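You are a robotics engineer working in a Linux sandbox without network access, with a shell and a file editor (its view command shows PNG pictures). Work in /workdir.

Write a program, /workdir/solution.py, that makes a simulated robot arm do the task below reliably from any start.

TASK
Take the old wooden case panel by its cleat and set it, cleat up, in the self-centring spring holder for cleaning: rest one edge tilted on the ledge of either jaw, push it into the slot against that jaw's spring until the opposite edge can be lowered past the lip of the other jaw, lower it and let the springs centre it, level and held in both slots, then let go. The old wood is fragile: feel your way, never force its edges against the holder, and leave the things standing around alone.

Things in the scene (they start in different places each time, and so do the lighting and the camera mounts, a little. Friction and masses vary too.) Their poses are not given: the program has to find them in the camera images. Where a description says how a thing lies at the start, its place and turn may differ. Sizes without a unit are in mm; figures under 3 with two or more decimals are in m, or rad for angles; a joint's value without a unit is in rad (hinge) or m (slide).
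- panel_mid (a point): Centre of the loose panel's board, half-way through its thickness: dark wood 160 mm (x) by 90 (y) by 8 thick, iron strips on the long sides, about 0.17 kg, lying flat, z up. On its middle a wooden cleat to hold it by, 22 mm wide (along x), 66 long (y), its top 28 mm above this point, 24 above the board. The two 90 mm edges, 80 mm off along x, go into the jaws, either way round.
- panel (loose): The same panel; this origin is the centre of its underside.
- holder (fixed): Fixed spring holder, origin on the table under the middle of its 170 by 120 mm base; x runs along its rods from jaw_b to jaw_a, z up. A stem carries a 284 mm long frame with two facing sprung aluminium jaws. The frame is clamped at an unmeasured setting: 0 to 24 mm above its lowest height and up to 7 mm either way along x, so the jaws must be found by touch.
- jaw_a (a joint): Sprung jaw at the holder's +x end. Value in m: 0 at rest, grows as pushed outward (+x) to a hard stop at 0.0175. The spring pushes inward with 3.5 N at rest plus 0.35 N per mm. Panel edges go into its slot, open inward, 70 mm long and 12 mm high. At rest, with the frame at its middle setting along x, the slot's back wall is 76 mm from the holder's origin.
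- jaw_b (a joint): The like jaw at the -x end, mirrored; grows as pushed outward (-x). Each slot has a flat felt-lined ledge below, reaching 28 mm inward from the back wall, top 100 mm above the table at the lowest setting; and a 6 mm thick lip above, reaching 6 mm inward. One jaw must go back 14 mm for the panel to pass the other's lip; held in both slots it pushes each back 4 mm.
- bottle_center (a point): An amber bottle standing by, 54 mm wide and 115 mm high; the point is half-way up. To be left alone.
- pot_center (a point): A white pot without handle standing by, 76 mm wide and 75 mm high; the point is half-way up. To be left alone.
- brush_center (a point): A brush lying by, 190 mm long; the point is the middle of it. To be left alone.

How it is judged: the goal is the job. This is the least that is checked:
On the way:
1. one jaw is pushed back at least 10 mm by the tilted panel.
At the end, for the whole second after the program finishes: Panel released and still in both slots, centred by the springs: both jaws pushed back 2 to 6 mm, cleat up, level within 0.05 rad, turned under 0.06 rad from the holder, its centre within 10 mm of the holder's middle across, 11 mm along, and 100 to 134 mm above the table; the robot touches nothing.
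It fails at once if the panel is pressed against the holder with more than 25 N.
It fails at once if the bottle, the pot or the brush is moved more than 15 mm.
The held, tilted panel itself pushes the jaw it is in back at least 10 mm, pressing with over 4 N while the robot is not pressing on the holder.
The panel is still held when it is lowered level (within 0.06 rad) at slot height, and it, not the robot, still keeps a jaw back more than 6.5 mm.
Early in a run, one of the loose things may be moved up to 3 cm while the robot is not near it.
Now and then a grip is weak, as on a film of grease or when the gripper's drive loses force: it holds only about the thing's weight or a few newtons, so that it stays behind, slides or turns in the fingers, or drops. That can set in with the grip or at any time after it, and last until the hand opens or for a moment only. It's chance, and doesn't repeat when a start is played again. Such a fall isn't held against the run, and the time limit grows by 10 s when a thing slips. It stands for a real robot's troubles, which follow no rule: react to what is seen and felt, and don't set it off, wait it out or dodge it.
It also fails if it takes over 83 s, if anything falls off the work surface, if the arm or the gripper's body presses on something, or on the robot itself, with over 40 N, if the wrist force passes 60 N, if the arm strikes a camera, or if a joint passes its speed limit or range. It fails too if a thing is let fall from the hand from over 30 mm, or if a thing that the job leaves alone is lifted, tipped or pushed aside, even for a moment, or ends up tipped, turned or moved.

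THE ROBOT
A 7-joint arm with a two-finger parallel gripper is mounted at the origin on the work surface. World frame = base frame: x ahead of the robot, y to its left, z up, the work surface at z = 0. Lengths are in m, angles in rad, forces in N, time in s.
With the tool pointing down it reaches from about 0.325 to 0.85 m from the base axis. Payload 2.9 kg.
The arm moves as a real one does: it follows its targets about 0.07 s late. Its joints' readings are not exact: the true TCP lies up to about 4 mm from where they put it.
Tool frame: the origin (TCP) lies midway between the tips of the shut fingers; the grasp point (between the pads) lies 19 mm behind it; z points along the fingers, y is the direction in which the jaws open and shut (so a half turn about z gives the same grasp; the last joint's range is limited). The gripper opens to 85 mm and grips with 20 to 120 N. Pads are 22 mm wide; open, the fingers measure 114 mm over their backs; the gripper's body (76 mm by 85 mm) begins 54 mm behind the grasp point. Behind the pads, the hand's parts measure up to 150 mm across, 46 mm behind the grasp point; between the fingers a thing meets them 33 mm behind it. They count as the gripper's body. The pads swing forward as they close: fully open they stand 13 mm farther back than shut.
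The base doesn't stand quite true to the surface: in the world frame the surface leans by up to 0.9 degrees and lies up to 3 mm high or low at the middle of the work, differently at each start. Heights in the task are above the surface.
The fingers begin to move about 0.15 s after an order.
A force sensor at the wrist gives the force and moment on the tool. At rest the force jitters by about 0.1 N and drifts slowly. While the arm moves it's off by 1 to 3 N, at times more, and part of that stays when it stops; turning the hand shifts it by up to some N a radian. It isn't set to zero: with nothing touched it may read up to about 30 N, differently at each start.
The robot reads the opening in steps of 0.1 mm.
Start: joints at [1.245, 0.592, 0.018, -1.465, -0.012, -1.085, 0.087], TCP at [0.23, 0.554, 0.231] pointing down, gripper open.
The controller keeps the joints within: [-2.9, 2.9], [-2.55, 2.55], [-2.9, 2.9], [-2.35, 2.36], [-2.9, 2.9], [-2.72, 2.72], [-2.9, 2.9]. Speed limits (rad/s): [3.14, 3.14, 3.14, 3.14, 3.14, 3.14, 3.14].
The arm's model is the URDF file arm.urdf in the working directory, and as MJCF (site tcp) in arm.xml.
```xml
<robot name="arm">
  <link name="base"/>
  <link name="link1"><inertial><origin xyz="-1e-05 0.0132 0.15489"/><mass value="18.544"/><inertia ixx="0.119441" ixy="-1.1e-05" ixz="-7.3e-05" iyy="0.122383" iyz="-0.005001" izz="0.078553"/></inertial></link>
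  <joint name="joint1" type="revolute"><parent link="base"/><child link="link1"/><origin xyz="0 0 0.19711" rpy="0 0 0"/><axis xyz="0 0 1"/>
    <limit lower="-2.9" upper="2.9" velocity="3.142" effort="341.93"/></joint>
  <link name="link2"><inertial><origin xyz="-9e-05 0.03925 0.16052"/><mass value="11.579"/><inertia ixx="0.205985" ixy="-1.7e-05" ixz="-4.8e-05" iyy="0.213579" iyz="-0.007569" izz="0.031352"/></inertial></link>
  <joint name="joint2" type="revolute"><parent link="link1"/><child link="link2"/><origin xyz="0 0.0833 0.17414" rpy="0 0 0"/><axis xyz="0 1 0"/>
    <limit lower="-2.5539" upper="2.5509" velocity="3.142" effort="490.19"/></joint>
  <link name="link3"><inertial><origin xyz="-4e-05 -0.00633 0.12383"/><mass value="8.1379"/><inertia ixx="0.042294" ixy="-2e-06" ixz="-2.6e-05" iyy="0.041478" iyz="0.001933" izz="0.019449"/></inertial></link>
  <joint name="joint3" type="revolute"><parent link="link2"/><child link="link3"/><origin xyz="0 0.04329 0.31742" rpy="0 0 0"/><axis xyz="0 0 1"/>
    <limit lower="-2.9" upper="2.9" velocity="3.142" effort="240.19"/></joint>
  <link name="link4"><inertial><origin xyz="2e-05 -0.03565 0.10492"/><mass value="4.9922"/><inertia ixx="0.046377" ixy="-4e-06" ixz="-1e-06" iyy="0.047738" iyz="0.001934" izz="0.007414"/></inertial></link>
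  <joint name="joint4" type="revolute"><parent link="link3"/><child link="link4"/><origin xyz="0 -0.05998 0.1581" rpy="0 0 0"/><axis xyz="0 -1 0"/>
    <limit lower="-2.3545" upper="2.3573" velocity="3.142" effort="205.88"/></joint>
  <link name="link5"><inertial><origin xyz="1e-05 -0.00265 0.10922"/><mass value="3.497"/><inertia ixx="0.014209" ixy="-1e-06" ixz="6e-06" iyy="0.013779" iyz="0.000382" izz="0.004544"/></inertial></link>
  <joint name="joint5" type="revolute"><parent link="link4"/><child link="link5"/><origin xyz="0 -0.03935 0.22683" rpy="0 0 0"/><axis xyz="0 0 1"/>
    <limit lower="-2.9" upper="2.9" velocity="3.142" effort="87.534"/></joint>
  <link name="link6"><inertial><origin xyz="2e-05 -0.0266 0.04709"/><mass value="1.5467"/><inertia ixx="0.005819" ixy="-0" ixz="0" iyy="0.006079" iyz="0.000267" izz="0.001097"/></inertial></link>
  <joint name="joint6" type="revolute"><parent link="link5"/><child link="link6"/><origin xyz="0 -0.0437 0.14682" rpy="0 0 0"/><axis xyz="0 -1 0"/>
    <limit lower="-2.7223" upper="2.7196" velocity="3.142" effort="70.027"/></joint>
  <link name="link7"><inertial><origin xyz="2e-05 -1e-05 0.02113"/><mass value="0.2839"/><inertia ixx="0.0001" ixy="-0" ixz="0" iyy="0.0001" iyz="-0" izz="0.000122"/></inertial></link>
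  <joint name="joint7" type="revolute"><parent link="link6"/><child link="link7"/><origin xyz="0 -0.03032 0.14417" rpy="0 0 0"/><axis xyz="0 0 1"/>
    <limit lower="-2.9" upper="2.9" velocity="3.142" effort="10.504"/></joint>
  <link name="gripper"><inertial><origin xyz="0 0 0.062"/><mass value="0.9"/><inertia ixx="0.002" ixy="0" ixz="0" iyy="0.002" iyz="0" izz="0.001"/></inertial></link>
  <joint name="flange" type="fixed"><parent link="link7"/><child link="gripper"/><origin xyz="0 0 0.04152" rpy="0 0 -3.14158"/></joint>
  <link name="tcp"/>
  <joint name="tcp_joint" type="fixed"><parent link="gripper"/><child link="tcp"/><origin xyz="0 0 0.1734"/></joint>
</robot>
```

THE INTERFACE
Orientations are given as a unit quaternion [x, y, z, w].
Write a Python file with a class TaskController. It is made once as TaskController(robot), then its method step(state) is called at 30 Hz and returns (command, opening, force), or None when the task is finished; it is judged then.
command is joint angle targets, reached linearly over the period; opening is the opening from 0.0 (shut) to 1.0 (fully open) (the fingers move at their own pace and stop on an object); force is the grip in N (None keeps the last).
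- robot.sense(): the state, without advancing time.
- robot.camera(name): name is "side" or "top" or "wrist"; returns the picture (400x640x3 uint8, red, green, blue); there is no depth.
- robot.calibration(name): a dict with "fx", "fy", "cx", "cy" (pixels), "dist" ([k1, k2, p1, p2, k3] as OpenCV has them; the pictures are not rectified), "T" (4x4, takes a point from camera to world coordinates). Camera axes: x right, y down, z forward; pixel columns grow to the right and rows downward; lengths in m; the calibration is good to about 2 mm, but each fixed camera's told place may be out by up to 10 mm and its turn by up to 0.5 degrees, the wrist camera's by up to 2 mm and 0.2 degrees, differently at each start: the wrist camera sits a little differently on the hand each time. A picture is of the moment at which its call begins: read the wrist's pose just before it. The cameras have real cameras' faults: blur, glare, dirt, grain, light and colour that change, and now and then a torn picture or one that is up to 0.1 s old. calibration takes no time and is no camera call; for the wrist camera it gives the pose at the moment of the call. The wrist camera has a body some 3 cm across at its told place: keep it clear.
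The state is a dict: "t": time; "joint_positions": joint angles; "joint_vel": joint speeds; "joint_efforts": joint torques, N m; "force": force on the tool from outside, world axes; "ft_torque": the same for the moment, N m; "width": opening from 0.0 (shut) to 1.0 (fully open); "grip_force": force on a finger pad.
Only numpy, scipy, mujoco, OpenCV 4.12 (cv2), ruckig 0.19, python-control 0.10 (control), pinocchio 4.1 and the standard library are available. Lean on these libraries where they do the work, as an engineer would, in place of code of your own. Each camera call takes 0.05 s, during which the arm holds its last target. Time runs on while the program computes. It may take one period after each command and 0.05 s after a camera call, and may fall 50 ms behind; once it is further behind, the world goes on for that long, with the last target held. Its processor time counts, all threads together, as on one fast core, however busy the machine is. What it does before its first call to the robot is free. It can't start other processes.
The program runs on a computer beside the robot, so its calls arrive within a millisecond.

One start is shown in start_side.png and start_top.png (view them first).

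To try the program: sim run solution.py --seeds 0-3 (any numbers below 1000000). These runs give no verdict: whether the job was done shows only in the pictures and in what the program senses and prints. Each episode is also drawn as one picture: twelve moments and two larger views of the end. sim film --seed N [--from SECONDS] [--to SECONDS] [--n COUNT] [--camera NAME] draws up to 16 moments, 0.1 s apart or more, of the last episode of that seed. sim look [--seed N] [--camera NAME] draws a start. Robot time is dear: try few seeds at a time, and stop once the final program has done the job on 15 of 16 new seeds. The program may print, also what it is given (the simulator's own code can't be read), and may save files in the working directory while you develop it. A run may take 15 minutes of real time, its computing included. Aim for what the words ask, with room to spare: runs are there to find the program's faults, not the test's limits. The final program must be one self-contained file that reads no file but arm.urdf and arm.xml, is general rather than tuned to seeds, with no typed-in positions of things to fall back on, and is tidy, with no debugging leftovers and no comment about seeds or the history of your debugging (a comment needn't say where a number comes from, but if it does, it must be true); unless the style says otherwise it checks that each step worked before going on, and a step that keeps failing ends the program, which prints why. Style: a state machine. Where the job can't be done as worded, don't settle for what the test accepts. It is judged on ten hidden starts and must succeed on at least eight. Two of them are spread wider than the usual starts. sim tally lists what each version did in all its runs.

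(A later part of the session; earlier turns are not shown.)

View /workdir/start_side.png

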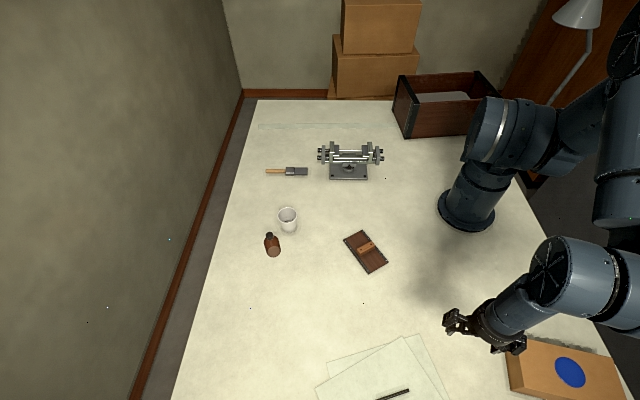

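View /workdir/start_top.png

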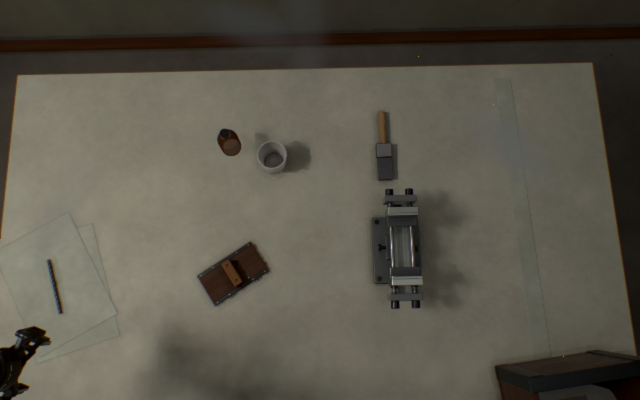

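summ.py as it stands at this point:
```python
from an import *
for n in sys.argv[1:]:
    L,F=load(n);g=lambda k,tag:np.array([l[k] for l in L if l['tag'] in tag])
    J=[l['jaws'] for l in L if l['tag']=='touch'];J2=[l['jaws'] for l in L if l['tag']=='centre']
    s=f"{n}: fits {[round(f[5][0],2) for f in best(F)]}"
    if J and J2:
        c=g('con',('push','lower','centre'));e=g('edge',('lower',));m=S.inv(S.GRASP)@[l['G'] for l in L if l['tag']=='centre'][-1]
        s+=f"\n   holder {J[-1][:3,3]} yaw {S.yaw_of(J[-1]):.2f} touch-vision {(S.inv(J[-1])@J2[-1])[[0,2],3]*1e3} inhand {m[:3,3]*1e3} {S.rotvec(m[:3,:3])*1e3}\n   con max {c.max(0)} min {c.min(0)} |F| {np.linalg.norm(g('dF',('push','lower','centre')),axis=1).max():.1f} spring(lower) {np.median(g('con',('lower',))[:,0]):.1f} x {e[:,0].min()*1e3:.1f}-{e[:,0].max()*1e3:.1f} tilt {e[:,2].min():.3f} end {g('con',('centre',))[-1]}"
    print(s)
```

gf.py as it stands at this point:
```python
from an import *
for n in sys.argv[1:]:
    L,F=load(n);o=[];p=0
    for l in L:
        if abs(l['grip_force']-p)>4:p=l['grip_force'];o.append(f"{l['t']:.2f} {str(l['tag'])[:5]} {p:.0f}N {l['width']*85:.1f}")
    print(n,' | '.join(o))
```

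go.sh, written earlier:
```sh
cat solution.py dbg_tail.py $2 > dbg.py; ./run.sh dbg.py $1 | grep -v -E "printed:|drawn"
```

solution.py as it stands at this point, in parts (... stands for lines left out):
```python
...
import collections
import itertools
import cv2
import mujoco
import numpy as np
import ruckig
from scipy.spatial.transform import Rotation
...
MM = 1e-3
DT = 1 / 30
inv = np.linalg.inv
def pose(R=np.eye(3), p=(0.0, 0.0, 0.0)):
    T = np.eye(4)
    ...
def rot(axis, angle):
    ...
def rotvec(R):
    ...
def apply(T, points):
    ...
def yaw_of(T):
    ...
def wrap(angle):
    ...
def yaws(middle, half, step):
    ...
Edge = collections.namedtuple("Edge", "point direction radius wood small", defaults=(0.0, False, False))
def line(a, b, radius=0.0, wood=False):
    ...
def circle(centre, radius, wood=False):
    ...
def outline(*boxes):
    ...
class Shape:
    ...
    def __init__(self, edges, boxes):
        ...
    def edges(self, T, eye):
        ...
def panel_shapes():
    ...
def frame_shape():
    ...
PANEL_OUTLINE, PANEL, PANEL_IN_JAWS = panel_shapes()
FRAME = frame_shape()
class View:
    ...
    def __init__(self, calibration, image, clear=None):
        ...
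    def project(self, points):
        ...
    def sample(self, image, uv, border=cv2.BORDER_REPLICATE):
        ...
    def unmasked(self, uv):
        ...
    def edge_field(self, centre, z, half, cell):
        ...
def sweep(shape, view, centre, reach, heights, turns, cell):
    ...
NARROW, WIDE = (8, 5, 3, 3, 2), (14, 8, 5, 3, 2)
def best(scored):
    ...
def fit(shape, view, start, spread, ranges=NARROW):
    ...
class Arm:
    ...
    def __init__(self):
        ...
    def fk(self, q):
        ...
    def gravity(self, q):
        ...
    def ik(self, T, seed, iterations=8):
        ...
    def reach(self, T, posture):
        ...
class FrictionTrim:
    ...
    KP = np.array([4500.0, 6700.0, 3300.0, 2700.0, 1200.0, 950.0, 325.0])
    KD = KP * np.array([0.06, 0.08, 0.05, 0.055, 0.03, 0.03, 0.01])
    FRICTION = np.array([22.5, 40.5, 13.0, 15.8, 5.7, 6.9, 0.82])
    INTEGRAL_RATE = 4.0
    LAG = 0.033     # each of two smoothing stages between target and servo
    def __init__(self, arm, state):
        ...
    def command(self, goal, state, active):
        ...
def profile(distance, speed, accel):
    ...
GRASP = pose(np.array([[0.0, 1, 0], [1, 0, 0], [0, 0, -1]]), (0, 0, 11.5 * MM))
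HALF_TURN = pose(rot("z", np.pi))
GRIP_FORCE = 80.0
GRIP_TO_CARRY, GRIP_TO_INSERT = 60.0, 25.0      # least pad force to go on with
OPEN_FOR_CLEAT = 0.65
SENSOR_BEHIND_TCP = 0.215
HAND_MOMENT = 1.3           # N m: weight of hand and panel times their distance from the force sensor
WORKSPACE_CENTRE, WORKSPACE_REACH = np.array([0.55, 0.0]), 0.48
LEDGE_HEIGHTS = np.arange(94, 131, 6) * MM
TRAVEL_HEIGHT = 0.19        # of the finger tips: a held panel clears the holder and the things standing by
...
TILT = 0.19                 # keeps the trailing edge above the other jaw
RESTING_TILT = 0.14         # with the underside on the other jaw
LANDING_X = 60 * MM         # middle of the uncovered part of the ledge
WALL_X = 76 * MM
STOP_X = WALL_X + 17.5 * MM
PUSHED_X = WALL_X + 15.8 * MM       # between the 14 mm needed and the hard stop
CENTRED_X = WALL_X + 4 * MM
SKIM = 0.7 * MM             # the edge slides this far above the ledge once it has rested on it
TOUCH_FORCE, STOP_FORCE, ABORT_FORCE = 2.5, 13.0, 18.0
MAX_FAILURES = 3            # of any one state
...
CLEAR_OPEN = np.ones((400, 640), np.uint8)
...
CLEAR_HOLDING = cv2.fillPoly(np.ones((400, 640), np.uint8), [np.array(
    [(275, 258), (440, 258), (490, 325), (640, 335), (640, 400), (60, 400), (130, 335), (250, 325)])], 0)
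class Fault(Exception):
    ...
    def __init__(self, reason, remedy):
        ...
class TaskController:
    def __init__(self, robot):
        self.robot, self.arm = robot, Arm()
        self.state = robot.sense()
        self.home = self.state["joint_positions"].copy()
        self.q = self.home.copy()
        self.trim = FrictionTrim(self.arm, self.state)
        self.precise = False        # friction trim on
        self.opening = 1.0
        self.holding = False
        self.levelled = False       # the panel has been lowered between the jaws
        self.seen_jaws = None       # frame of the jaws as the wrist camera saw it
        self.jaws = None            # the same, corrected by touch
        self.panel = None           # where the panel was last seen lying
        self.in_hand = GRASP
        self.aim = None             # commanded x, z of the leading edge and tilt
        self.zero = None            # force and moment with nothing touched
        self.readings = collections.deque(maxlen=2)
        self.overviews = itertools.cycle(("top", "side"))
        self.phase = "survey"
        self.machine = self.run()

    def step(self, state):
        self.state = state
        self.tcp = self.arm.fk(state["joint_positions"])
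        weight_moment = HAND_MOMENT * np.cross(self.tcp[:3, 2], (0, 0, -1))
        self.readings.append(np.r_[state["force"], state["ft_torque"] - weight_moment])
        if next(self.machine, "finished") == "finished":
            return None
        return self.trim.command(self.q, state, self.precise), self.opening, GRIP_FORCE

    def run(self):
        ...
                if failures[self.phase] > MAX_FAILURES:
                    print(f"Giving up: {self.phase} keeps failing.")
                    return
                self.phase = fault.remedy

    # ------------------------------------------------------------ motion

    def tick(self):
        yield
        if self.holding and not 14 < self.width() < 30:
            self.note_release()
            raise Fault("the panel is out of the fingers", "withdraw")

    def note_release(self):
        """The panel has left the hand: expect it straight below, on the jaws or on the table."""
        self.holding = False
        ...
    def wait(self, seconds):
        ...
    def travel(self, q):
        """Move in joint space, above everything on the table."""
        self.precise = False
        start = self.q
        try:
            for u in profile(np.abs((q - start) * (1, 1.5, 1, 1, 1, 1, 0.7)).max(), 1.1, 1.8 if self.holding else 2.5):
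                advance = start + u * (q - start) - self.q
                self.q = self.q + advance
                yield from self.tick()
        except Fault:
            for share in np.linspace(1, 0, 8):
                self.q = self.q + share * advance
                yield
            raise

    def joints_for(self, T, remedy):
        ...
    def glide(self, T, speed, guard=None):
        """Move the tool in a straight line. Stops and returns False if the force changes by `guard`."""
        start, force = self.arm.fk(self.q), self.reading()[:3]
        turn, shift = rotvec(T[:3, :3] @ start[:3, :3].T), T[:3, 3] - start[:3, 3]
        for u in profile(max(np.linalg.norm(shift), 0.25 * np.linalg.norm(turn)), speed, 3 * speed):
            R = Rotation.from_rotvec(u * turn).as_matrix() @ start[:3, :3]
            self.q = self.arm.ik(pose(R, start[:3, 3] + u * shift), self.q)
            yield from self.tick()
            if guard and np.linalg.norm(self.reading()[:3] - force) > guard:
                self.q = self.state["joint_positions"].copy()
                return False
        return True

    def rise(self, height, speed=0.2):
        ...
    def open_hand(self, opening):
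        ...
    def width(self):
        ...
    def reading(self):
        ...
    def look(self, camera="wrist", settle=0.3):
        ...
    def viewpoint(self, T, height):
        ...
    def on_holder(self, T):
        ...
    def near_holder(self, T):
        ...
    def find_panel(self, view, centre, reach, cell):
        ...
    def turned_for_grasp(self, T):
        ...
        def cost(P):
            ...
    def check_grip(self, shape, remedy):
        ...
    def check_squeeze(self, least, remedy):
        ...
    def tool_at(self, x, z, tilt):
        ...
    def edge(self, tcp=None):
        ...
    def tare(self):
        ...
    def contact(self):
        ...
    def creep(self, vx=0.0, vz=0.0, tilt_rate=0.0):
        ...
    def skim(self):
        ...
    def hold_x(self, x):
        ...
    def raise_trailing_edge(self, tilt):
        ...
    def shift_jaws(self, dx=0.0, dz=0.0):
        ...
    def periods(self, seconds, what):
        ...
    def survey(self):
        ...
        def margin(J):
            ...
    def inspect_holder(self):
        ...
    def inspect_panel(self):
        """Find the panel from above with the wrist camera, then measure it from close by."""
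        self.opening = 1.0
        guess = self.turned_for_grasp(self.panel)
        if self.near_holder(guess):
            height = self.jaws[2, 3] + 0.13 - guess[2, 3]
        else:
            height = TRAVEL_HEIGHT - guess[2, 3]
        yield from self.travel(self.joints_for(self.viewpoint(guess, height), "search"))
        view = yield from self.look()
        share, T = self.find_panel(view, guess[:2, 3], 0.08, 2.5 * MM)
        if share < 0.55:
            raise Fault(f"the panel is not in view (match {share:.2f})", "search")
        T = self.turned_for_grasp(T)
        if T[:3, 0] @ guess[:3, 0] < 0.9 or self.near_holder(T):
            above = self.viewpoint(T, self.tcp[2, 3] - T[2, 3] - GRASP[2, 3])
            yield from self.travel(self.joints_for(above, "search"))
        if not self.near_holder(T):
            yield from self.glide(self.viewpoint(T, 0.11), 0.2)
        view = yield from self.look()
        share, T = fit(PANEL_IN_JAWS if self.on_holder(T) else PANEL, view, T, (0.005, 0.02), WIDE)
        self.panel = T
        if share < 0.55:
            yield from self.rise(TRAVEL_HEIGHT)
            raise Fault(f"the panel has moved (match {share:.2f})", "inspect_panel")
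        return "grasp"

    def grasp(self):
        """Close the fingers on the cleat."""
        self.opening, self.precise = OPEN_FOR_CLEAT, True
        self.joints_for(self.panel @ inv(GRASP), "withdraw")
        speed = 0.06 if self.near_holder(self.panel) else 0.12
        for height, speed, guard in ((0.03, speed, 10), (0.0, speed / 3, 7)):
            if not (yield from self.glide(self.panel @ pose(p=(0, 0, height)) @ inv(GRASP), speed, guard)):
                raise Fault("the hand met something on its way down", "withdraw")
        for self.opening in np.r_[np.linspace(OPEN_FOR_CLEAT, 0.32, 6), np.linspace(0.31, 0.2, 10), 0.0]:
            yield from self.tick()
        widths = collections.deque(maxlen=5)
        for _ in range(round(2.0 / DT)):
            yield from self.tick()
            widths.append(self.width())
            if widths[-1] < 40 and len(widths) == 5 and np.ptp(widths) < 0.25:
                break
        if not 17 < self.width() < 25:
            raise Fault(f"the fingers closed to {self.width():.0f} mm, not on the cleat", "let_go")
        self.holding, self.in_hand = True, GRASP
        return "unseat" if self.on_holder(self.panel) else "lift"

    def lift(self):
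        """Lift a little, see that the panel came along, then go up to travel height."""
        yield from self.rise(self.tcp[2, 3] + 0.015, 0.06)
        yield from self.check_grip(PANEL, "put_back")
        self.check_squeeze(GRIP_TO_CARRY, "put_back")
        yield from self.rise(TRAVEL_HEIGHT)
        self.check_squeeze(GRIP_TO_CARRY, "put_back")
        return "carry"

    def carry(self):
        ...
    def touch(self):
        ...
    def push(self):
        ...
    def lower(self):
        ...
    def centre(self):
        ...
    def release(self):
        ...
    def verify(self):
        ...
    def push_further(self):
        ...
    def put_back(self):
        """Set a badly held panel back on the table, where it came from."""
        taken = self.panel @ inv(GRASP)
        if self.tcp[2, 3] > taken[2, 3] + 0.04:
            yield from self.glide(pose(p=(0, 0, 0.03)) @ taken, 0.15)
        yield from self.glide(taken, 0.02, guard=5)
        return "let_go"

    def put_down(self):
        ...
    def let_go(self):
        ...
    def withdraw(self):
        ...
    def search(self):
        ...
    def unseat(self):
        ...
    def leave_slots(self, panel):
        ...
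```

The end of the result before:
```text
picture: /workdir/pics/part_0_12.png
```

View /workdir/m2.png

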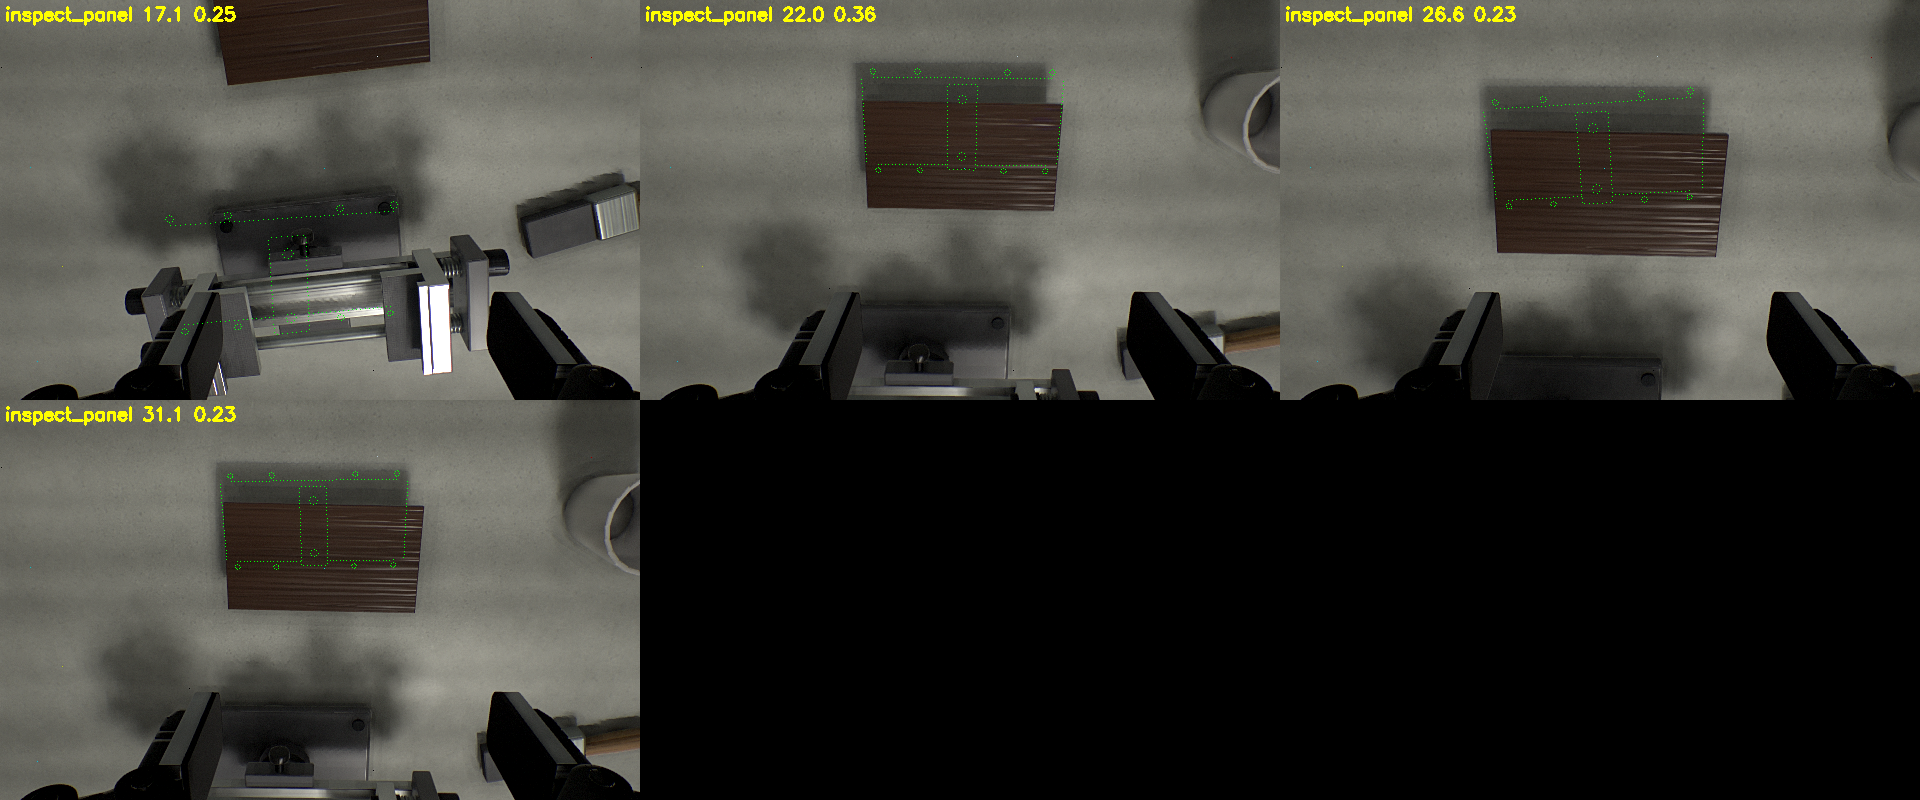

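```bash
cd /workdir; python - <<'E'
s=open('/workdir/solution.py').read()
def rep(a,b):
    global s
    assert s.count(a)==1,(s.count(a),a);s=s.replace(a,b)
rep('''    def tick(self):
        yield
''','''    def tick(self):
        """Let one period pass, watching the grip."""
        yield
''')
rep('''"withdraw")

    def note_release''','''"withdraw")
        if self.phase in ("lift", "carry") and not self.near_holder(self.tcp):
            self.check_squeeze(GRIP_TO_CARRY, "put_back")

    def note_release''')
rep('''        self.check_squeeze(GRIP_TO_CARRY, "put_back")
        yield from self.rise(TRAVEL_HEIGHT)
        self.check_squeeze(GRIP_TO_CARRY, "put_back")
''','''        yield from self.rise(TRAVEL_HEIGHT)
''')
rep('''        if self.tcp[2, 3] > taken[2, 3] + 0.04:
            yield from self.glide(pose(p=(0, 0, 0.03)) @ taken, 0.15)
''','''        height = self.tcp[2, 3] - taken[2, 3]
        if np.linalg.norm(self.tcp[:2, 3] - taken[:2, 3]) > 0.01:
            yield from self.travel(self.joints_for(pose(p=(0, 0, height)) @ taken, "let_go"))
        if height > 0.04:
            yield from self.glide(pose(p=(0, 0, 0.03)) @ taken, 0.15)
''')
rep('''        """Move in joint space, above everything on the table."""''','''        """Move in joint space, above everything on the table; a Fault on the way brings the arm to a smooth stop."""''')
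rep('''        self.arm.fk''' if False else '''        self.home = self.state["joint_positions"].copy()
''','''        self.home = self.state["joint_positions"].copy()
        self.tcp = self.arm.fk(self.home)
''')
open('/workdir/solution.py','w').write(s)
E
sed -n '/^# -* task/,$p' solution.py
```

```bash
cd /workdir; ./go.sh 20-27; python summ.py 20 21 22 23 24 25 26 27; python gf.py 20 21 22 23 24 25 26 27 | sed -E 's/[0-9.]+ grasp [0-9]+N [0-9.]+ \| //g'
```

```text
# ---------------------------------------------------------------- task

# The panel in the tool frame: pads on the cleat's long sides, finger tips 3.5 mm above the board.
GRASP = pose(np.array([[0.0, 1, 0], [1, 0, 0], [0, 0, -1]]), (0, 0, 11.5 * MM))
HALF_TURN = pose(rot("z", np.pi))
GRIP_FORCE = 80.0
GRIP_TO_CARRY, GRIP_TO_INSERT = 60.0, 25.0      # least pad force to go on with
OPEN_FOR_CLEAT = 0.65
SENSOR_BEHIND_TCP = 0.215
HAND_MOMENT = 1.3           # N m: weight of hand and panel times their distance from the force sensor

WORKSPACE_CENTRE, WORKSPACE_REACH = np.array([0.55, 0.0]), 0.48
LEDGE_HEIGHTS = np.arange(94, 131, 6) * MM
TRAVEL_HEIGHT = 0.19        # of the finger tips: a held panel clears the holder and the things standing by

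# Insertion, in the frame of the jaws, whose +x jaw takes the leading edge.
TILT = 0.19                 # keeps the trailing edge above the other jaw
RESTING_TILT = 0.14         # with the underside on the other jaw
LANDING_X = 60 * MM         # middle of the uncovered part of the ledge
WALL_X = 76 * MM
STOP_X = WALL_X + 17.5 * MM
PUSHED_X = WALL_X + 15.8 * MM       # between the 14 mm needed and the hard stop
CENTRED_X = WALL_X + 4 * MM
SKIM = 0.7 * MM             # the edge slides this far above the ledge once it has rested on it
TOUCH_FORCE, STOP_FORCE, ABORT_FORCE = 2.5, 13.0, 18.0

MAX_FAILURES = 3            # of any one state

# Parts of the wrist picture that the fingers leave free, open and holding the cleat.
CLEAR_OPEN = np.ones((400, 640), np.uint8)
CLEAR_OPEN[282:] = 0
CLEAR_HOLDING = cv2.fillPoly(np.ones((400, 640), np.uint8), [np.array(
    [(275, 258), (440, 258), (490, 325), (640, 335), (640, 400), (60, 400), (130, 335), (250, 325)])], 0)


class Fault(Exception):
    """A state did not get its result; `remedy` names the state to go on with."""

    def __init__(self, reason, remedy):
        super().__init__(reason)
        self.remedy = remedy


class TaskController:
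    def __init__(self, robot):
        self.robot, self.arm = robot, Arm()
        self.state = robot.sense()
        self.home = self.state["joint_positions"].copy()
        self.tcp = self.arm.fk(self.home)
        self.q = self.home.copy()
        self.trim = FrictionTrim(self.arm, self.state)
        self.precise = False        # friction trim on
        self.opening = 1.0
        self.holding = False
        self.levelled = False       # the panel has been lowered between the jaws
        self.seen_jaws = None       # frame of the jaws as the wrist camera saw it
        self.jaws = None            # the same, corrected by touch
        self.panel = None           # where the panel was last seen lying
        self.in_hand = GRASP
        self.aim = None             # commanded x, z of the leading edge and tilt
        self.zero = None            # force and moment with nothing touched
        self.readings = collections.deque(maxlen=2)
        self.overviews = itertools.cycle(("top", "side"))
        self.phase = "survey"
        self.machine = self.run()

    def step(self, state):
        self.state = state
        self.tcp = self.arm.fk(state["joint_positions"])
        weight_moment = HAND_MOMENT * np.cross(self.tcp[:3, 2], (0, 0, -1))
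        self.readings.append(np.r_[state["force"], state["ft_torque"] - weight_moment])
        if next(self.machine, "finished") == "finished":
            return None
        return self.trim.command(self.q, state, self.precise), self.opening, GRIP_FORCE

    def run(self):
        """Each state is a generator that yields once per period and returns the name of the next state."""
        failures = collections.Counter()
        while self.phase:
            try:
                self.phase = yield from getattr(self, self.phase)()
            except Fault as fault:
                failures[self.phase] += 1
                print(f"{self.state['t']:.1f} s, {self.phase}: {fault}")
                if failures[self.phase] > MAX_FAILURES:
                    print(f"Giving up: {self.phase} keeps failing.")
                    return
                self.phase = fault.remedy

    # ------------------------------------------------------------ motion

    def tick(self):
        """Let one period pass, watching the grip."""
        yield
        if self.holding and not 14 < self.width() < 30:
            self.note_release()
            raise Fault("the panel is out of the fingers", "withdraw")
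        if self.phase in ("lift", "carry") and not self.near_holder(self.tcp):
            self.check_squeeze(GRIP_TO_CARRY, "put_back")

    def note_release(self):
        """The panel has left the hand: expect it straight below, on the jaws or on the table."""
        self.holding = False
        self.panel = self.tcp @ self.in_hand
        over_jaws = np.linalg.norm(self.panel[:2, 3] - self.jaws[:2, 3]) < 0.06
        self.panel[2, 3] = self.jaws[2, 3] + 0.01 if over_jaws else 0.0

    def wait(self, seconds):
        for _ in range(round(seconds / DT)):
            yield from self.tick()

    def travel(self, q):
        """Move in joint space, above everything on the table; a Fault on the way brings the arm to a smooth stop."""
        self.precise = False
        start = self.q
        try:
            for u in profile(np.abs((q - start) * (1, 1.5, 1, 1, 1, 1, 0.7)).max(), 1.1, 1.8 if self.holding else 2.5):
                advance = start + u * (q - start) - self.q
                self.q = self.q + advance
                yield from self.tick()
        except Fault:
            for share in np.linspace(1, 0, 8):
                self.q = self.q + share * advance
                yield
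            raise

    def joints_for(self, T, remedy):
        q, margin = self.arm.reach(T, self.home)
        if margin < 0.01:
            raise Fault("out of reach", remedy)
        return q

    def glide(self, T, speed, guard=None):
        """Move the tool in a straight line. Stops and returns False if the force changes by `guard`."""
        start, force = self.arm.fk(self.q), self.reading()[:3]
        turn, shift = rotvec(T[:3, :3] @ start[:3, :3].T), T[:3, 3] - start[:3, 3]
        for u in profile(max(np.linalg.norm(shift), 0.25 * np.linalg.norm(turn)), speed, 3 * speed):
            R = Rotation.from_rotvec(u * turn).as_matrix() @ start[:3, :3]
            self.q = self.arm.ik(pose(R, start[:3, 3] + u * shift), self.q)
            yield from self.tick()
            if guard and np.linalg.norm(self.reading()[:3] - force) > guard:
                self.q = self.state["joint_positions"].copy()
                return False
        return True

    def rise(self, height, speed=0.2):
        T = self.arm.fk(self.q)
        T[2, 3] = max(T[2, 3], height)
        yield from self.glide(T, speed)

    def open_hand(self, opening):
        self.holding, self.opening = False, opening
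        for _ in range(round(2.0 / DT)):
            yield from self.tick()
            if self.state["width"] > opening - 0.05:
                return
        raise Fault("the hand does not open", self.phase)

    # ------------------------------------------------------------ sensing

    def width(self):
        return 85 * self.state["width"]

    def reading(self):
        return np.mean(self.readings, axis=0)

    def look(self, camera="wrist", settle=0.3):
        """The median of three pictures taken at rest, which drops torn ones."""
        yield from self.wait(settle)
        self.tcp = self.arm.fk(self.robot.sense()["joint_positions"])
        calibration = self.robot.calibration(camera)
        a, b, c = (self.robot.camera(camera) for _ in range(3))
        clear = None if camera != "wrist" else CLEAR_HOLDING if self.holding else CLEAR_OPEN
        return View(calibration, np.maximum(np.minimum(a, b), np.minimum(np.maximum(a, b), c)), clear)

    def viewpoint(self, T, height):
        """Upright tool pose that shows the thing at T in the wrist picture, clear of the fingers."""
        upright = pose(rot("z", yaw_of(T)), T[:3, 3])
        return upright @ pose(p=(0, 0.25 * height - 0.04, height)) @ inv(GRASP)

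    def on_holder(self, T):
        return T[2, 3] > 0.06

    def near_holder(self, T):
        return np.linalg.norm(T[:2, 3] - self.jaws[:2, 3]) < 0.22

    def find_panel(self, view, centre, reach, cell):
        """Best fit of the panel on the table or, near the holder, on or in its jaws: (share matched, pose)."""
        guesses = [(PANEL, T) for _, T in sweep(PANEL_OUTLINE, view, centre, reach, [0.0], yaws(0, 88, 4), cell)[:2]]
        if np.linalg.norm(centre - self.jaws[:2, 3]) < reach + 0.12:
            turns = [R @ rot("y", a) for R in yaws(yaw_of(self.jaws), 20, 5) for a in (-0.13, 0, 0.13)]
            heights = self.jaws[2, 3] + np.array([0, 10, 19]) * MM
            found = sweep(PANEL_OUTLINE, view, self.jaws[:2, 3], 0.06, heights, turns, cell)
            guesses += [(PANEL_IN_JAWS, T) for _, T in found[:4]]
        return best(fit(shape, view, T, (0.01, 0.05), WIDE) for shape, T in guesses)

    def turned_for_grasp(self, T):
        """The panel's pose or its half turn, whichever suits the last joint and keeps the camera off the holder."""
        def cost(P):
            if self.on_holder(P):
                return -P[:3, 0] @ self.jaws[:3, 0]
            q, margin = self.arm.reach(self.viewpoint(P, TRAVEL_HEIGHT), self.home)
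            camera_side = P[:2, 1] @ (self.jaws[:2, 3] - P[:2, 3]) > 0
            return abs(q[6] - self.q[6]) + 20 * (abs(q[6]) > 2.6) + 10 * (self.near_holder(P) and camera_side)
        return min((T, T @ HALF_TURN), key=cost)

    def check_grip(self, shape, remedy):
        """Measure how the panel sits in the hand; a Fault if it has slid or turned far, or the grip is weak."""
        view = yield from self.look(settle=0.25)
        starts = [self.tcp @ self.in_hand @ pose(p=(0, 0, -slid * MM)) for slid in (0, -4, 4, 8, 13)]
        share, T = best(fit(shape, view, start, (0.005, 0.03), WIDE) for start in starts)
        if share < 0.55:
            raise Fault(f"the panel is not seen in the hand (match {share:.2f})", remedy)
        self.in_hand = inv(self.tcp) @ T
        moved = inv(GRASP) @ self.in_hand
        shift, turn = moved[:3, 3] / MM, rotvec(moved[:3, :3])
        if (np.abs(shift) > (5, 9, 7)).any() or (np.abs(turn) > (0.08, 0.05, 0.05)).any():
            raise Fault(f"the panel has moved in the hand by {shift.round()} mm and {turn.round(2)} rad", remedy)
        self.check_squeeze(GRIP_TO_INSERT, remedy)

    def check_squeeze(self, least, remedy):
        if self.state["grip_force"] < least:
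            raise Fault(f"the grip is weak ({self.state['grip_force']:.0f} N)", remedy)

    # ------------------------------------------------------------ touch

    def tool_at(self, x, z, tilt):
        """Tool pose that puts the leading edge's upper corner at x and its lower corner at z."""
        edge = pose(rot("y", tilt), (x - 8 * MM * np.sin(tilt), 0, z))
        return self.jaws @ edge @ pose(p=(-80 * MM, 0, 0)) @ inv(self.in_hand)

    def edge(self, tcp=None):
        """The inverse of tool_at, by default for the measured tool pose."""
        T = inv(self.jaws) @ (self.tcp if tcp is None else tcp) @ self.in_hand @ pose(p=(80 * MM, 0, 0))
        return np.array([T[0, 3] + 8 * MM * T[0, 2], T[2, 3], -np.arcsin(T[2, 0])])

    def tare(self):
        samples = []
        for _ in range(6):
            yield from self.tick()
            samples.append(self.readings[-1])
        self.zero = np.mean(samples, axis=0)

    def contact(self):
        """Forces on the panel: the spring's push back, and upward on the leading and the trailing edge."""
        force, moment = (self.reading() - self.zero).reshape(2, 3)
        lever = apply(self.tcp @ self.in_hand, np.array([80, 0, 8]) * MM) - apply(self.tcp, np.array([0, 0, -SENSOR_BEHIND_TCP]))
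        trailing = (moment - np.cross(lever, force)) @ self.jaws[:3, 1] / (160 * MM)
        return -force @ self.jaws[:3, 0], force @ self.jaws[:3, 2] - trailing, trailing

    def creep(self, vx=0.0, vz=0.0, tilt_rate=0.0):
        """One period of slow motion of the leading edge, guarded against overload."""
        self.precise = True
        self.aim = self.aim + DT * np.array([vx, vz, tilt_rate])
        self.q = self.arm.ik(self.tool_at(*self.aim), self.q)
        yield from self.tick()
        force = np.linalg.norm(self.state["force"] - self.zero[:3])
        if force > ABORT_FORCE:
            raise Fault(f"the panel is jammed ({force:.0f} N)", "let_go")

    def skim(self):
        """Vertical speed that keeps the leading edge just above the ledge and gives way to force on it."""
        leading = self.contact()[1]
        excess = leading - np.clip(leading, -3.0, 3.0)
        return np.clip(2.0 * (SKIM - self.edge()[1]), -2 * MM, 2 * MM) + 1.5 * MM * excess

    def hold_x(self, x):
        """Speed along the rods that brings the leading edge to x, and gives way at the hard stop."""
        return np.clip(2.0 * (x - self.edge()[0]), -3 * MM, 3 * MM) - 2 * MM * max(self.contact()[0] - STOP_FORCE + 1, 0)

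    def raise_trailing_edge(self, tilt):
        while self.aim[2] < tilt:
            if self.contact()[2] < -7:
                raise Fault("the trailing edge is caught under the lip", "let_go")
            yield from self.creep(self.hold_x(PUSHED_X), self.skim(), 0.06)

    def shift_jaws(self, dx=0.0, dz=0.0):
        self.jaws = self.jaws @ pose(p=(dx, 0, dz))
        self.aim = self.aim - (dx, dz, 0)

    def periods(self, seconds, what):
        """Loop counter for a move by touch, which must end within the given time."""
        yield from range(round(seconds / DT))
        raise Fault(f"no end to {what}", "let_go")

    # ------------------------------------------------------------ states

    def survey(self):
        """Find holder and panel roughly, from a fixed camera (the other one on a second try)."""
        view = yield from self.look(next(self.overviews), 0.2)
        rough = sweep(FRAME, view, WORKSPACE_CENTRE, WORKSPACE_REACH, [LEDGE_HEIGHTS.mean()], yaws(0, 87.5, 5), 3 * MM)
        score, jaws = best(sweep(FRAME, view, T[:2, 3], 0.015, LEDGE_HEIGHTS[1::2], yaws(yaw_of(T), 2.5, 2.5), 3 * MM)[0]
                           for _, T in rough[:3])
        if score < 0.2:
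            raise Fault("no holder to be seen", "survey")

        def margin(J):
            self.jaws = J
            poses = (self.tool_at(LANDING_X, 0.05, TILT), self.tool_at(PUSHED_X, 0, TILT), self.tool_at(PUSHED_X, 0, 0))
            return min(self.arm.reach(T, self.home)[1] for T in poses)
        self.jaws = max((jaws, jaws @ HALF_TURN), key=margin)
        score, self.panel = sweep(PANEL_OUTLINE, view, WORKSPACE_CENTRE, WORKSPACE_REACH, [0.0], yaws(0, 87.5, 5), 3 * MM)[0]
        if score < 0.4:
            raise Fault("no panel to be seen", "survey")
        return "inspect_holder"

    def inspect_holder(self):
        """Measure the frame of the jaws with the wrist camera."""
        yield from self.travel(self.joints_for(self.viewpoint(self.jaws, 0.13), "inspect_holder"))
        view = yield from self.look()
        found = sweep(FRAME, view, self.jaws[:2, 3], 0.04, LEDGE_HEIGHTS, yaws(yaw_of(self.jaws), 7.5, 2.5), 2 * MM)
        share, jaws = best(fit(FRAME, view, T, (0.01, 0.008)) for _, T in found[:3])
        if share < 0.45:
            yield from self.travel(self.home)
            raise Fault(f"the holder is not where it was seen (match {share:.2f})", "survey")
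        self.jaws = self.seen_jaws = jaws
        return "inspect_panel"

    def inspect_panel(self):
        """Find the panel from above with the wrist camera, then measure it from close by."""
        self.opening = 1.0
        guess = self.turned_for_grasp(self.panel)
        if self.near_holder(guess):
            height = self.jaws[2, 3] + 0.13 - guess[2, 3]
        else:
            height = TRAVEL_HEIGHT - guess[2, 3]
        yield from self.travel(self.joints_for(self.viewpoint(guess, height), "search"))
        view = yield from self.look()
        share, T = self.find_panel(view, guess[:2, 3], 0.08, 2.5 * MM)
        if share < 0.55:
            raise Fault(f"the panel is not in view (match {share:.2f})", "search")
        T = self.turned_for_grasp(T)
        if T[:3, 0] @ guess[:3, 0] < 0.9 or self.near_holder(T):
            above = self.viewpoint(T, self.tcp[2, 3] - T[2, 3] - GRASP[2, 3])
            yield from self.travel(self.joints_for(above, "search"))
        if not self.near_holder(T):
            yield from self.glide(self.viewpoint(T, 0.11), 0.2)
        view = yield from self.look()
        share, T = fit(PANEL_IN_JAWS if self.on_holder(T) else PANEL, view, T, (0.005, 0.02), WIDE)
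        self.panel = T
        if share < 0.55:
            yield from self.rise(TRAVEL_HEIGHT)
            raise Fault(f"the panel has moved (match {share:.2f})", "inspect_panel")
        return "grasp"

    def grasp(self):
        """Close the fingers on the cleat."""
        self.opening, self.precise = OPEN_FOR_CLEAT, True
        self.joints_for(self.panel @ inv(GRASP), "withdraw")
        speed = 0.06 if self.near_holder(self.panel) else 0.12
        for height, speed, guard in ((0.03, speed, 10), (0.0, speed / 3, 7)):
            if not (yield from self.glide(self.panel @ pose(p=(0, 0, height)) @ inv(GRASP), speed, guard)):
                raise Fault("the hand met something on its way down", "withdraw")
        for self.opening in np.r_[np.linspace(OPEN_FOR_CLEAT, 0.32, 6), np.linspace(0.31, 0.2, 10), 0.0]:
            yield from self.tick()
        widths = collections.deque(maxlen=5)
        for _ in range(round(2.0 / DT)):
            yield from self.tick()
            widths.append(self.width())
            if widths[-1] < 40 and len(widths) == 5 and np.ptp(widths) < 0.25:
                break
        if not 17 < self.width() < 25:
            raise Fault(f"the fingers closed to {self.width():.0f} mm, not on the cleat", "let_go")
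        self.holding, self.in_hand = True, GRASP
        return "unseat" if self.on_holder(self.panel) else "lift"

    def lift(self):
        """Lift a little, see that the panel came along, then go up to travel height."""
        yield from self.rise(self.tcp[2, 3] + 0.015, 0.06)
        yield from self.check_grip(PANEL, "put_back")
        yield from self.rise(TRAVEL_HEIGHT)
        return "carry"

    def carry(self):
        """Bring the panel, tilted, to just above the ledge."""
        self.jaws = self.seen_jaws
        yield from self.travel(self.joints_for(self.tool_at(LANDING_X, 0.05, TILT), "put_back"))
        yield from self.check_grip(PANEL, "put_down")
        self.precise = True
        if not (yield from self.glide(self.tool_at(LANDING_X, 7 * MM, TILT), 0.04, guard=6)):
            raise Fault("the panel met something above the ledge", "let_go")
        return "touch"

    def touch(self):
        """Rest the leading edge on the ledge, which gives the slot's height."""
        yield from self.wait(0.2)
        yield from self.tare()
        self.aim = self.edge(self.arm.fk(self.q))
        while self.contact()[1] < TOUCH_FORCE:
            if self.edge()[1] < -8 * MM or self.contact()[2] > 2 * TOUCH_FORCE:
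                raise Fault("the leading edge did not find the ledge", "let_go")
            yield from self.creep(vz=-5 * MM)
        self.shift_jaws(dz=self.edge()[1] + 0.3 * MM)
        self.aim[1] = 0.0
        return "push"

    def push(self):
        """Slide into the slot, feel its back wall, and push the jaw back from there."""
        for _ in self.periods(6, "the way to the back wall"):
            x = self.edge()[0]
            yield from self.creep((10 if x < WALL_X - 7 * MM else 5) * MM, self.skim())
            if x > WALL_X - 6 * MM and self.contact()[0] > TOUCH_FORCE:
                break
            if x > WALL_X + 7 * MM:
                raise Fault("no back wall felt", "put_down")
        self.shift_jaws(dx=self.edge()[0] - WALL_X)
        for _ in self.periods(6, "the push"):
            remaining = PUSHED_X - self.edge()[0]
            if remaining < 0.3 * MM or self.contact()[0] > STOP_FORCE:
                break
            yield from self.creep(np.clip(3 * remaining, 2 * MM, 7 * MM), self.skim())
        if remaining > 5 * MM or self.contact()[0] < 6:
            raise Fault(f"the jaw does not feel right ({self.contact()[0]:.0f} N, {remaining / MM:.0f} mm to go)", "put_down")
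        if remaining > 0.3 * MM:
            self.shift_jaws(dx=self.edge()[0] - STOP_X)
        self.check_squeeze(GRIP_TO_INSERT, "put_down")
        return "lower"

    def lower(self):
        """Swing the trailing edge down past the other lip until it feels the other ledge."""
        for k in self.periods(10, "the lowering"):
            tilt, (spring, _, trailing) = self.edge()[2], self.contact()
            if spring < 3:
                raise Fault("the jaw is no longer pushed back", "let_go")
            if tilt > 0.04 and trailing > TOUCH_FORCE + 1:
                raise Fault("the trailing edge is caught on the lip", "push_further")
            if tilt <= 0.04 and trailing > TOUCH_FORCE:
                break
            if tilt < -0.04:
                raise Fault("the trailing edge did not find the ledge", "let_go")
            speed = min(0.05 if tilt > 0.025 else 0.025, 0.01 + 0.002 * k)
            yield from self.creep(self.hold_x(PUSHED_X), self.skim(), -speed)
        self.levelled = True
        for _ in range(8):
            yield from self.creep(self.hold_x(PUSHED_X), self.skim(), 0.025)
        return "centre"

    def centre(self):
        """Give way to the spring until the other jaw's spring balances it."""
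        for _ in self.periods(6, "the centring"):
            spring, _, trailing = self.contact()
            off = self.edge()[0] - CENTRED_X
            if off < -0.7 * MM or (off < 0.3 * MM and spring < 0.7):
                break
            if spring < -3:
                raise Fault("the trailing edge did not enter its slot", "let_go")
            ease = 0.01 * (trailing - np.clip(trailing, -2.0, 2.0))
            yield from self.creep(-np.clip(2 * off, 2 * MM, 6 * MM), self.skim(), ease)
        yield from self.wait(0.15)
        return "release"

    def release(self):
        """Let go and take the hand straight up."""
        yield from self.open_hand(OPEN_FOR_CLEAT)
        yield from self.rise(self.tcp[2, 3] + 0.04, 0.1)
        return "verify"

    def verify(self):
        """See that the panel lies level and centred at slot height."""
        self.opening, self.levelled = 1.0, False
        yield from self.glide(self.viewpoint(self.seen_jaws, 0.13), 0.2)
        view = yield from self.look()
        share, self.panel = fit(PANEL_IN_JAWS, view, self.seen_jaws, (0.005, 0.02), WIDE)
        error = inv(self.seen_jaws) @ self.panel
        shift, turn = error[:3, 3] / MM, rotvec(error[:3, :3])
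        report = f"match {share:.2f}, off by {shift.round(1)} mm and {turn.round(3)} rad"
        if share < 0.5 or (np.abs(shift) > (3.5, 8, 6)).any() or (np.abs(turn) > 0.045).any():
            raise Fault(f"the panel is not seated ({report})", "inspect_panel")
        print(f"{self.state['t']:.1f} s: the panel is seated ({report})")
        return None

    # ------------------------------------------------------------ recovery states

    def push_further(self):
        """Raise the trailing edge off the lip and feel for the jaw's hard stop, to lower again just short of it."""
        yield from self.raise_trailing_edge(min(self.aim[2] + 0.05, TILT))
        yield from self.check_grip(PANEL_IN_JAWS, "put_down")
        self.aim = self.edge(self.arm.fk(self.q))
        for _ in self.periods(5, "the way to the hard stop"):
            if self.contact()[0] > STOP_FORCE - 1:
                break
            yield from self.creep(2 * MM, self.skim())
        self.shift_jaws(dx=self.edge()[0] - STOP_X + 0.5 * MM)
        return "lower"

    def put_back(self):
        """Set a badly held panel back on the table, where it came from."""
        taken = self.panel @ inv(GRASP)
        height = self.tcp[2, 3] - taken[2, 3]
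        if np.linalg.norm(self.tcp[:2, 3] - taken[:2, 3]) > 0.01:
            yield from self.travel(self.joints_for(pose(p=(0, 0, height)) @ taken, "let_go"))
        if height > 0.04:
            yield from self.glide(pose(p=(0, 0, 0.03)) @ taken, 0.15)
        yield from self.glide(taken, 0.02, guard=5)
        return "let_go"

    def put_down(self):
        """Rest a badly held panel tilted across the jaws, where it can be taken again."""
        self.precise = True
        x, z, tilt = self.edge()
        if z > 15 * MM:
            if (yield from self.glide(self.tool_at(LANDING_X, 15 * MM, RESTING_TILT), 0.03, guard=5)):
                yield from self.glide(self.tool_at(LANDING_X, 0, RESTING_TILT), 0.012, guard=3)
        elif x > WALL_X:
            yield from self.glide(self.tool_at(WALL_X, SKIM, tilt), 0.01, guard=13)
        return "let_go"

    def let_go(self):
        """Take the load off the panel, which the table or the holder now carries."""
        self.q = self.state["joint_positions"].copy()
        if self.holding:
            self.note_release()
        yield from self.open_hand(OPEN_FOR_CLEAT)
        return "withdraw"

    def withdraw(self):
        """Take the empty hand up to where it can look again."""
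        yield from self.open_hand(OPEN_FOR_CLEAT)
        yield from self.glide(self.arm.fk(self.q) @ pose(p=(0, 0, -0.04)), 0.1)
        yield from self.rise(TRAVEL_HEIGHT)
        self.jaws = self.seen_jaws
        return "verify" if self.levelled else "inspect_panel"

    def search(self):
        """Clear the fixed cameras' view and look for the panel all over the table and on the holder."""
        yield from self.rise(TRAVEL_HEIGHT)
        yield from self.travel(self.home)
        view = yield from self.look(next(self.overviews))
        found = sweep(PANEL_OUTLINE, view, WORKSPACE_CENTRE, WORKSPACE_REACH, [0.0], yaws(0, 87.5, 5), 3 * MM)[:1]
        found += sweep(PANEL_OUTLINE, view, self.jaws[:2, 3], 0.06, [self.jaws[2, 3] + 0.01], yaws(0, 87.5, 5), 3 * MM)[:1]
        score, self.panel = best(found)
        if score < 0.3:
            raise Fault("no panel to be seen", "search")
        return "inspect_panel"

    def unseat(self):
        """Free a panel that was taken on the holder from under the lips, and lift it off."""
        yield from self.check_grip(PANEL_IN_JAWS, "let_go")
        panel = self.tcp @ self.in_hand
        local = inv(self.seen_jaws) @ panel
        ends = apply(local, np.array([(-80, 0, 0), (80, 0, 0)]) * MM)
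        if ends[:, 2].max() < 7 * MM:
            yield from self.leave_slots(panel)
        elif ends[:, 2].min() < 12 * MM:
            low = ends[ends[:, 2].argmin()]
            back = -np.sign(low[0]) * max(abs(low[0]) - LANDING_X, 0)
            for slide, speed in ((0.0, 0.005), (back, 0.012)):
                if not (yield from self.glide(panel @ pose(p=(slide, 0, 1.7 * MM)) @ inv(self.in_hand), speed, guard=14)):
                    raise Fault("the panel does not come out of the slot", "let_go")
        clear = self.arm.fk(self.q)
        for height, speed in ((0.02, 0.015), (0.05, 0.05)):
            if not (yield from self.glide(pose(p=(0, 0, height)) @ clear, speed, guard=9)):
                raise Fault("the panel is caught under a lip", "let_go")
        return "carry"

    def leave_slots(self, panel):
        """The insertion in reverse, for a panel that got into both slots without being set there."""
        self.jaws = panel
        yield from self.tare()
        self.aim = self.edge(self.arm.fk(self.q))
        for _ in self.periods(5, "the push"):
            if self.edge()[0] > PUSHED_X + 2 * MM or self.contact()[0] > STOP_FORCE - 1:
                break
            yield from self.creep(5 * MM, self.skim())
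        self.shift_jaws(dx=self.edge()[0] - STOP_X + 0.5 * MM)
        yield from self.raise_trailing_edge(TILT - 0.02)
        for _ in self.periods(5, "the way out of the slot"):
            if self.edge()[0] < LANDING_X + 2 * MM:
                break
            yield from self.creep(-14 * MM, self.skim())
```

```text
seed 20: ran (37.16 s, 1.18 s of it while the program computed)
  peaks (forces smoothed over 0.04 s; joint_speed as a share of its limit): {'wrist_N': 10.3, 'joint_speed': 0.42}
    35.7 s: the panel is seated (match 0.98, off by [-0.   0.1  0.7] mm and [-0.005  0.003 -0.003] rad)
seed 21: ran (49.78 s, 1.27 s of it while the program computed)
  peaks (forces smoothed over 0.04 s; joint_speed as a share of its limit): {'wrist_N': 19.58, 'joint_speed': 0.5}
    12.8 s, carry: the grip is weak (33 N)
    48.3 s: the panel is seated (match 0.96, off by [ 0.1 -0.6  0.2] mm and [-0.003  0.004  0.   ] rad)
seed 22: ran (36.25 s, 1.17 s of it while the program computed)
  peaks (forces smoothed over 0.04 s; joint_speed as a share of its limit): {'wrist_N': 9.66, 'joint_speed': 0.46}
    34.8 s: the panel is seated (match 0.98, off by [-0.1  0.2 -0.4] mm and [-0.004  0.003 -0.001] rad)
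seed 23: ran (35.33 s, 1.15 s of it while the program computed)
  peaks (forces smoothed over 0.04 s; joint_speed as a share of its limit): {'wrist_N': 10.38, 'joint_speed': 0.47}
    33.9 s: the panel is seated (match 0.99, off by [ 1.4 -2.1  0.4] mm and [-0.005 -0.005 -0.001] rad)
seed 24: ran (36.47 s, 1.18 s of it while the program computed)
  peaks (forces smoothed over 0.04 s; joint_speed as a share of its limit): {'wrist_N': 9.94, 'joint_speed': 0.43}
    35.0 s: the panel is seated (match 0.95, off by [-0.3  0.5  0.4] mm and [-0.003 -0.004  0.002] rad)
seed 25: ran (36.25 s, 1.23 s of it while the program computed)
  peaks (forces smoothed over 0.04 s; joint_speed as a share of its limit): {'wrist_N': 10.67, 'joint_speed': 0.5}
    34.8 s: the panel is seated (match 0.98, off by [ 0.4 -0.7  0.6] mm and [-0.004  0.001 -0.003] rad)
seed 26: ran (36.56 s, 1.27 s of it while the program computed)
  peaks (forces smoothed over 0.04 s; joint_speed as a share of its limit): {'wrist_N': 10.16, 'joint_speed': 0.5}
    35.1 s: the panel is seated (match 1.00, off by [-0.2 -0.5 -0.4] mm and [-0.005  0.007  0.001] rad)
seed 27: ran (35.41 s, 1.23 s of it while the program computed)
  peaks (forces smoothed over 0.04 s; joint_speed as a share of its limit): {'wrist_N': 9.72, 'joint_speed': 0.49}
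    34.0 s: the panel is seated (match 0.98, off by [-0.8 -0.9  0.9] mm and [-0.007 -0.003  0.   ] rad)
8 run
20: fits [0.76, 1.0, 0.98, 0.94, 0.96, 0.98]
   holder [ 0.43 -0.27  0.11] yaw 0.02 touch-vision [1.31 0.61] inhand [0.14 0.57 0.25] [10.91  2.43  0.04]
   con max [10.1   4.86  4.2 ] min [-0.39 -3.04 -1.53] |F| 11.7 spring(lower) 9.2 x 91.5-92.2 tilt -0.013 end [ 0.22  0.58 -0.78]
21: fits [0.8, 0.98, 0.96, 0.93, 0.98, 0.97, 0.93, 0.94, 0.96]
   holder [0.55 0.13 0.12] yaw -0.28 touch-vision [ 0.39 -1.42] inhand [ 0.39 -0.96  0.02] [ 7.71 -1.36 -0.1 ]
   con max [9.53 4.64 4.47] min [-1.22 -3.   -0.8 ] |F| 10.2 spring(lower) 8.7 x 91.5-92.7 tilt 0.001 end [-1.05 -1.64  0.69]
22: fits [0.83, 0.97, 0.97, 0.94, 0.98, 0.98]
   holder [ 0.59 -0.14  0.11] yaw 0.11 touch-vision [ 1.17 -1.26] inhand [ 0.6  -0.69  0.32] [10.38 -1.23  1.81]
   con max [9.54 4.48 5.44] min [-1.08 -2.55 -1.02] |F| 10.1 spring(lower) 8.8 x 91.5-92.1 tilt -0.002 end [-1.08 -0.59  1.25]
23: fits [0.73, 0.98, 0.96, 0.95, 0.89, 0.99]
   holder [0.58 0.28 0.12] yaw -0.27 touch-vision [1.09 0.17] inhand [0.54 1.2  0.8 ] [ 8.46 -1.39  2.69]
   con max [9.46 5.52 4.61] min [-0.82 -3.77 -0.6 ] |F| 11.7 spring(lower) 8.7 x 91.5-92.6 tilt -0.012 end [-0.79 -0.25  2.01]
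24: fits [0.79, 0.97, 0.96, 0.95, 0.97, 0.95]
   holder [ 0.52 -0.2   0.12] yaw 0.01 touch-vision [0.95 0.2 ] inhand [-1.27 -0.54  0.02] [14.94  1.77  0.86]
   con max [9.37 6.43 5.14] min [-0.83 -2.94 -1.34] |F| 10.9 spring(lower) 8.8 x 91.5-92.1 tilt -0.013 end [-0.5   0.83  0.88]
25: fits [0.78, 0.99, 0.97, 0.93, 0.96, 0.98]
   holder [0.44 0.12 0.11] yaw -0.08 touch-vision [ 1.19 -1.12] inhand [-0.91  0.42  0.56] [6.95 1.05 2.97]
   con max [9.64 4.48 5.22] min [-0.69 -2.69 -1.29] |F| 11.7 spring(lower) 8.8 x 91.5-92.4 tilt 0.002 end [-0.69  0.47  1.29]
26: fits [0.8, 0.95, 0.99, 0.96, 0.99, 1.0]
   holder [0.55 0.11 0.1 ] yaw 0.15 touch-vision [ 1.15 -0.2 ] inhand [-0.14  1.22  0.75] [ 5.88 -2.07 -0.15]
   con max [9.54 4.89 4.66] min [-1.18 -3.5  -0.7 ] |F| 10.0 spring(lower) 8.7 x 91.5-92.2 tilt -0.005 end [-0.97 -0.01  1.24]
27: fits [0.77, 0.98, 0.97, 0.93, 0.91, 0.98]
   holder [0.4  0.26 0.11] yaw -0.27 touch-vision [-0.58 -0.32] inhand [ 1.59  0.4  -0.35] [15.35  1.58  0.93]
   con max [9.55 5.69 4.19] min [-1.58 -2.12 -0.8 ] |F| 10.8 spring(lower) 8.5 x 91.4-92.6 tilt -0.008 end [-1.58  0.38  1.6 ]
20 33.27 relea 16N 21.7 | 33.31 relea 0N 26.2
21 12.52 carry 33N 21.2 | 12.55 carry 19N 21.5 | 12.62 carry 83N 19.9 | 16.02 let_g 29N 21.4 | 16.05 let_g 0N 25.7 | 45.89 relea 15N 21.7 | 45.92 relea 0N 26.2
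22 32.37 relea 12N 21.8 | 32.40 relea 0N 26.3
23 31.45 relea 16N 21.7 | 31.48 relea 0N 26.2
24 32.58 relea 12N 21.8 | 32.62 relea 0N 26.3
25 32.37 relea 13N 21.8 | 32.40 relea 0N 26.2
26 32.67 relea 13N 21.8 | 32.71 relea 0N 26.2
27 31.52 relea 13N 21.8 | 31.56 relea 0N 26.2
```

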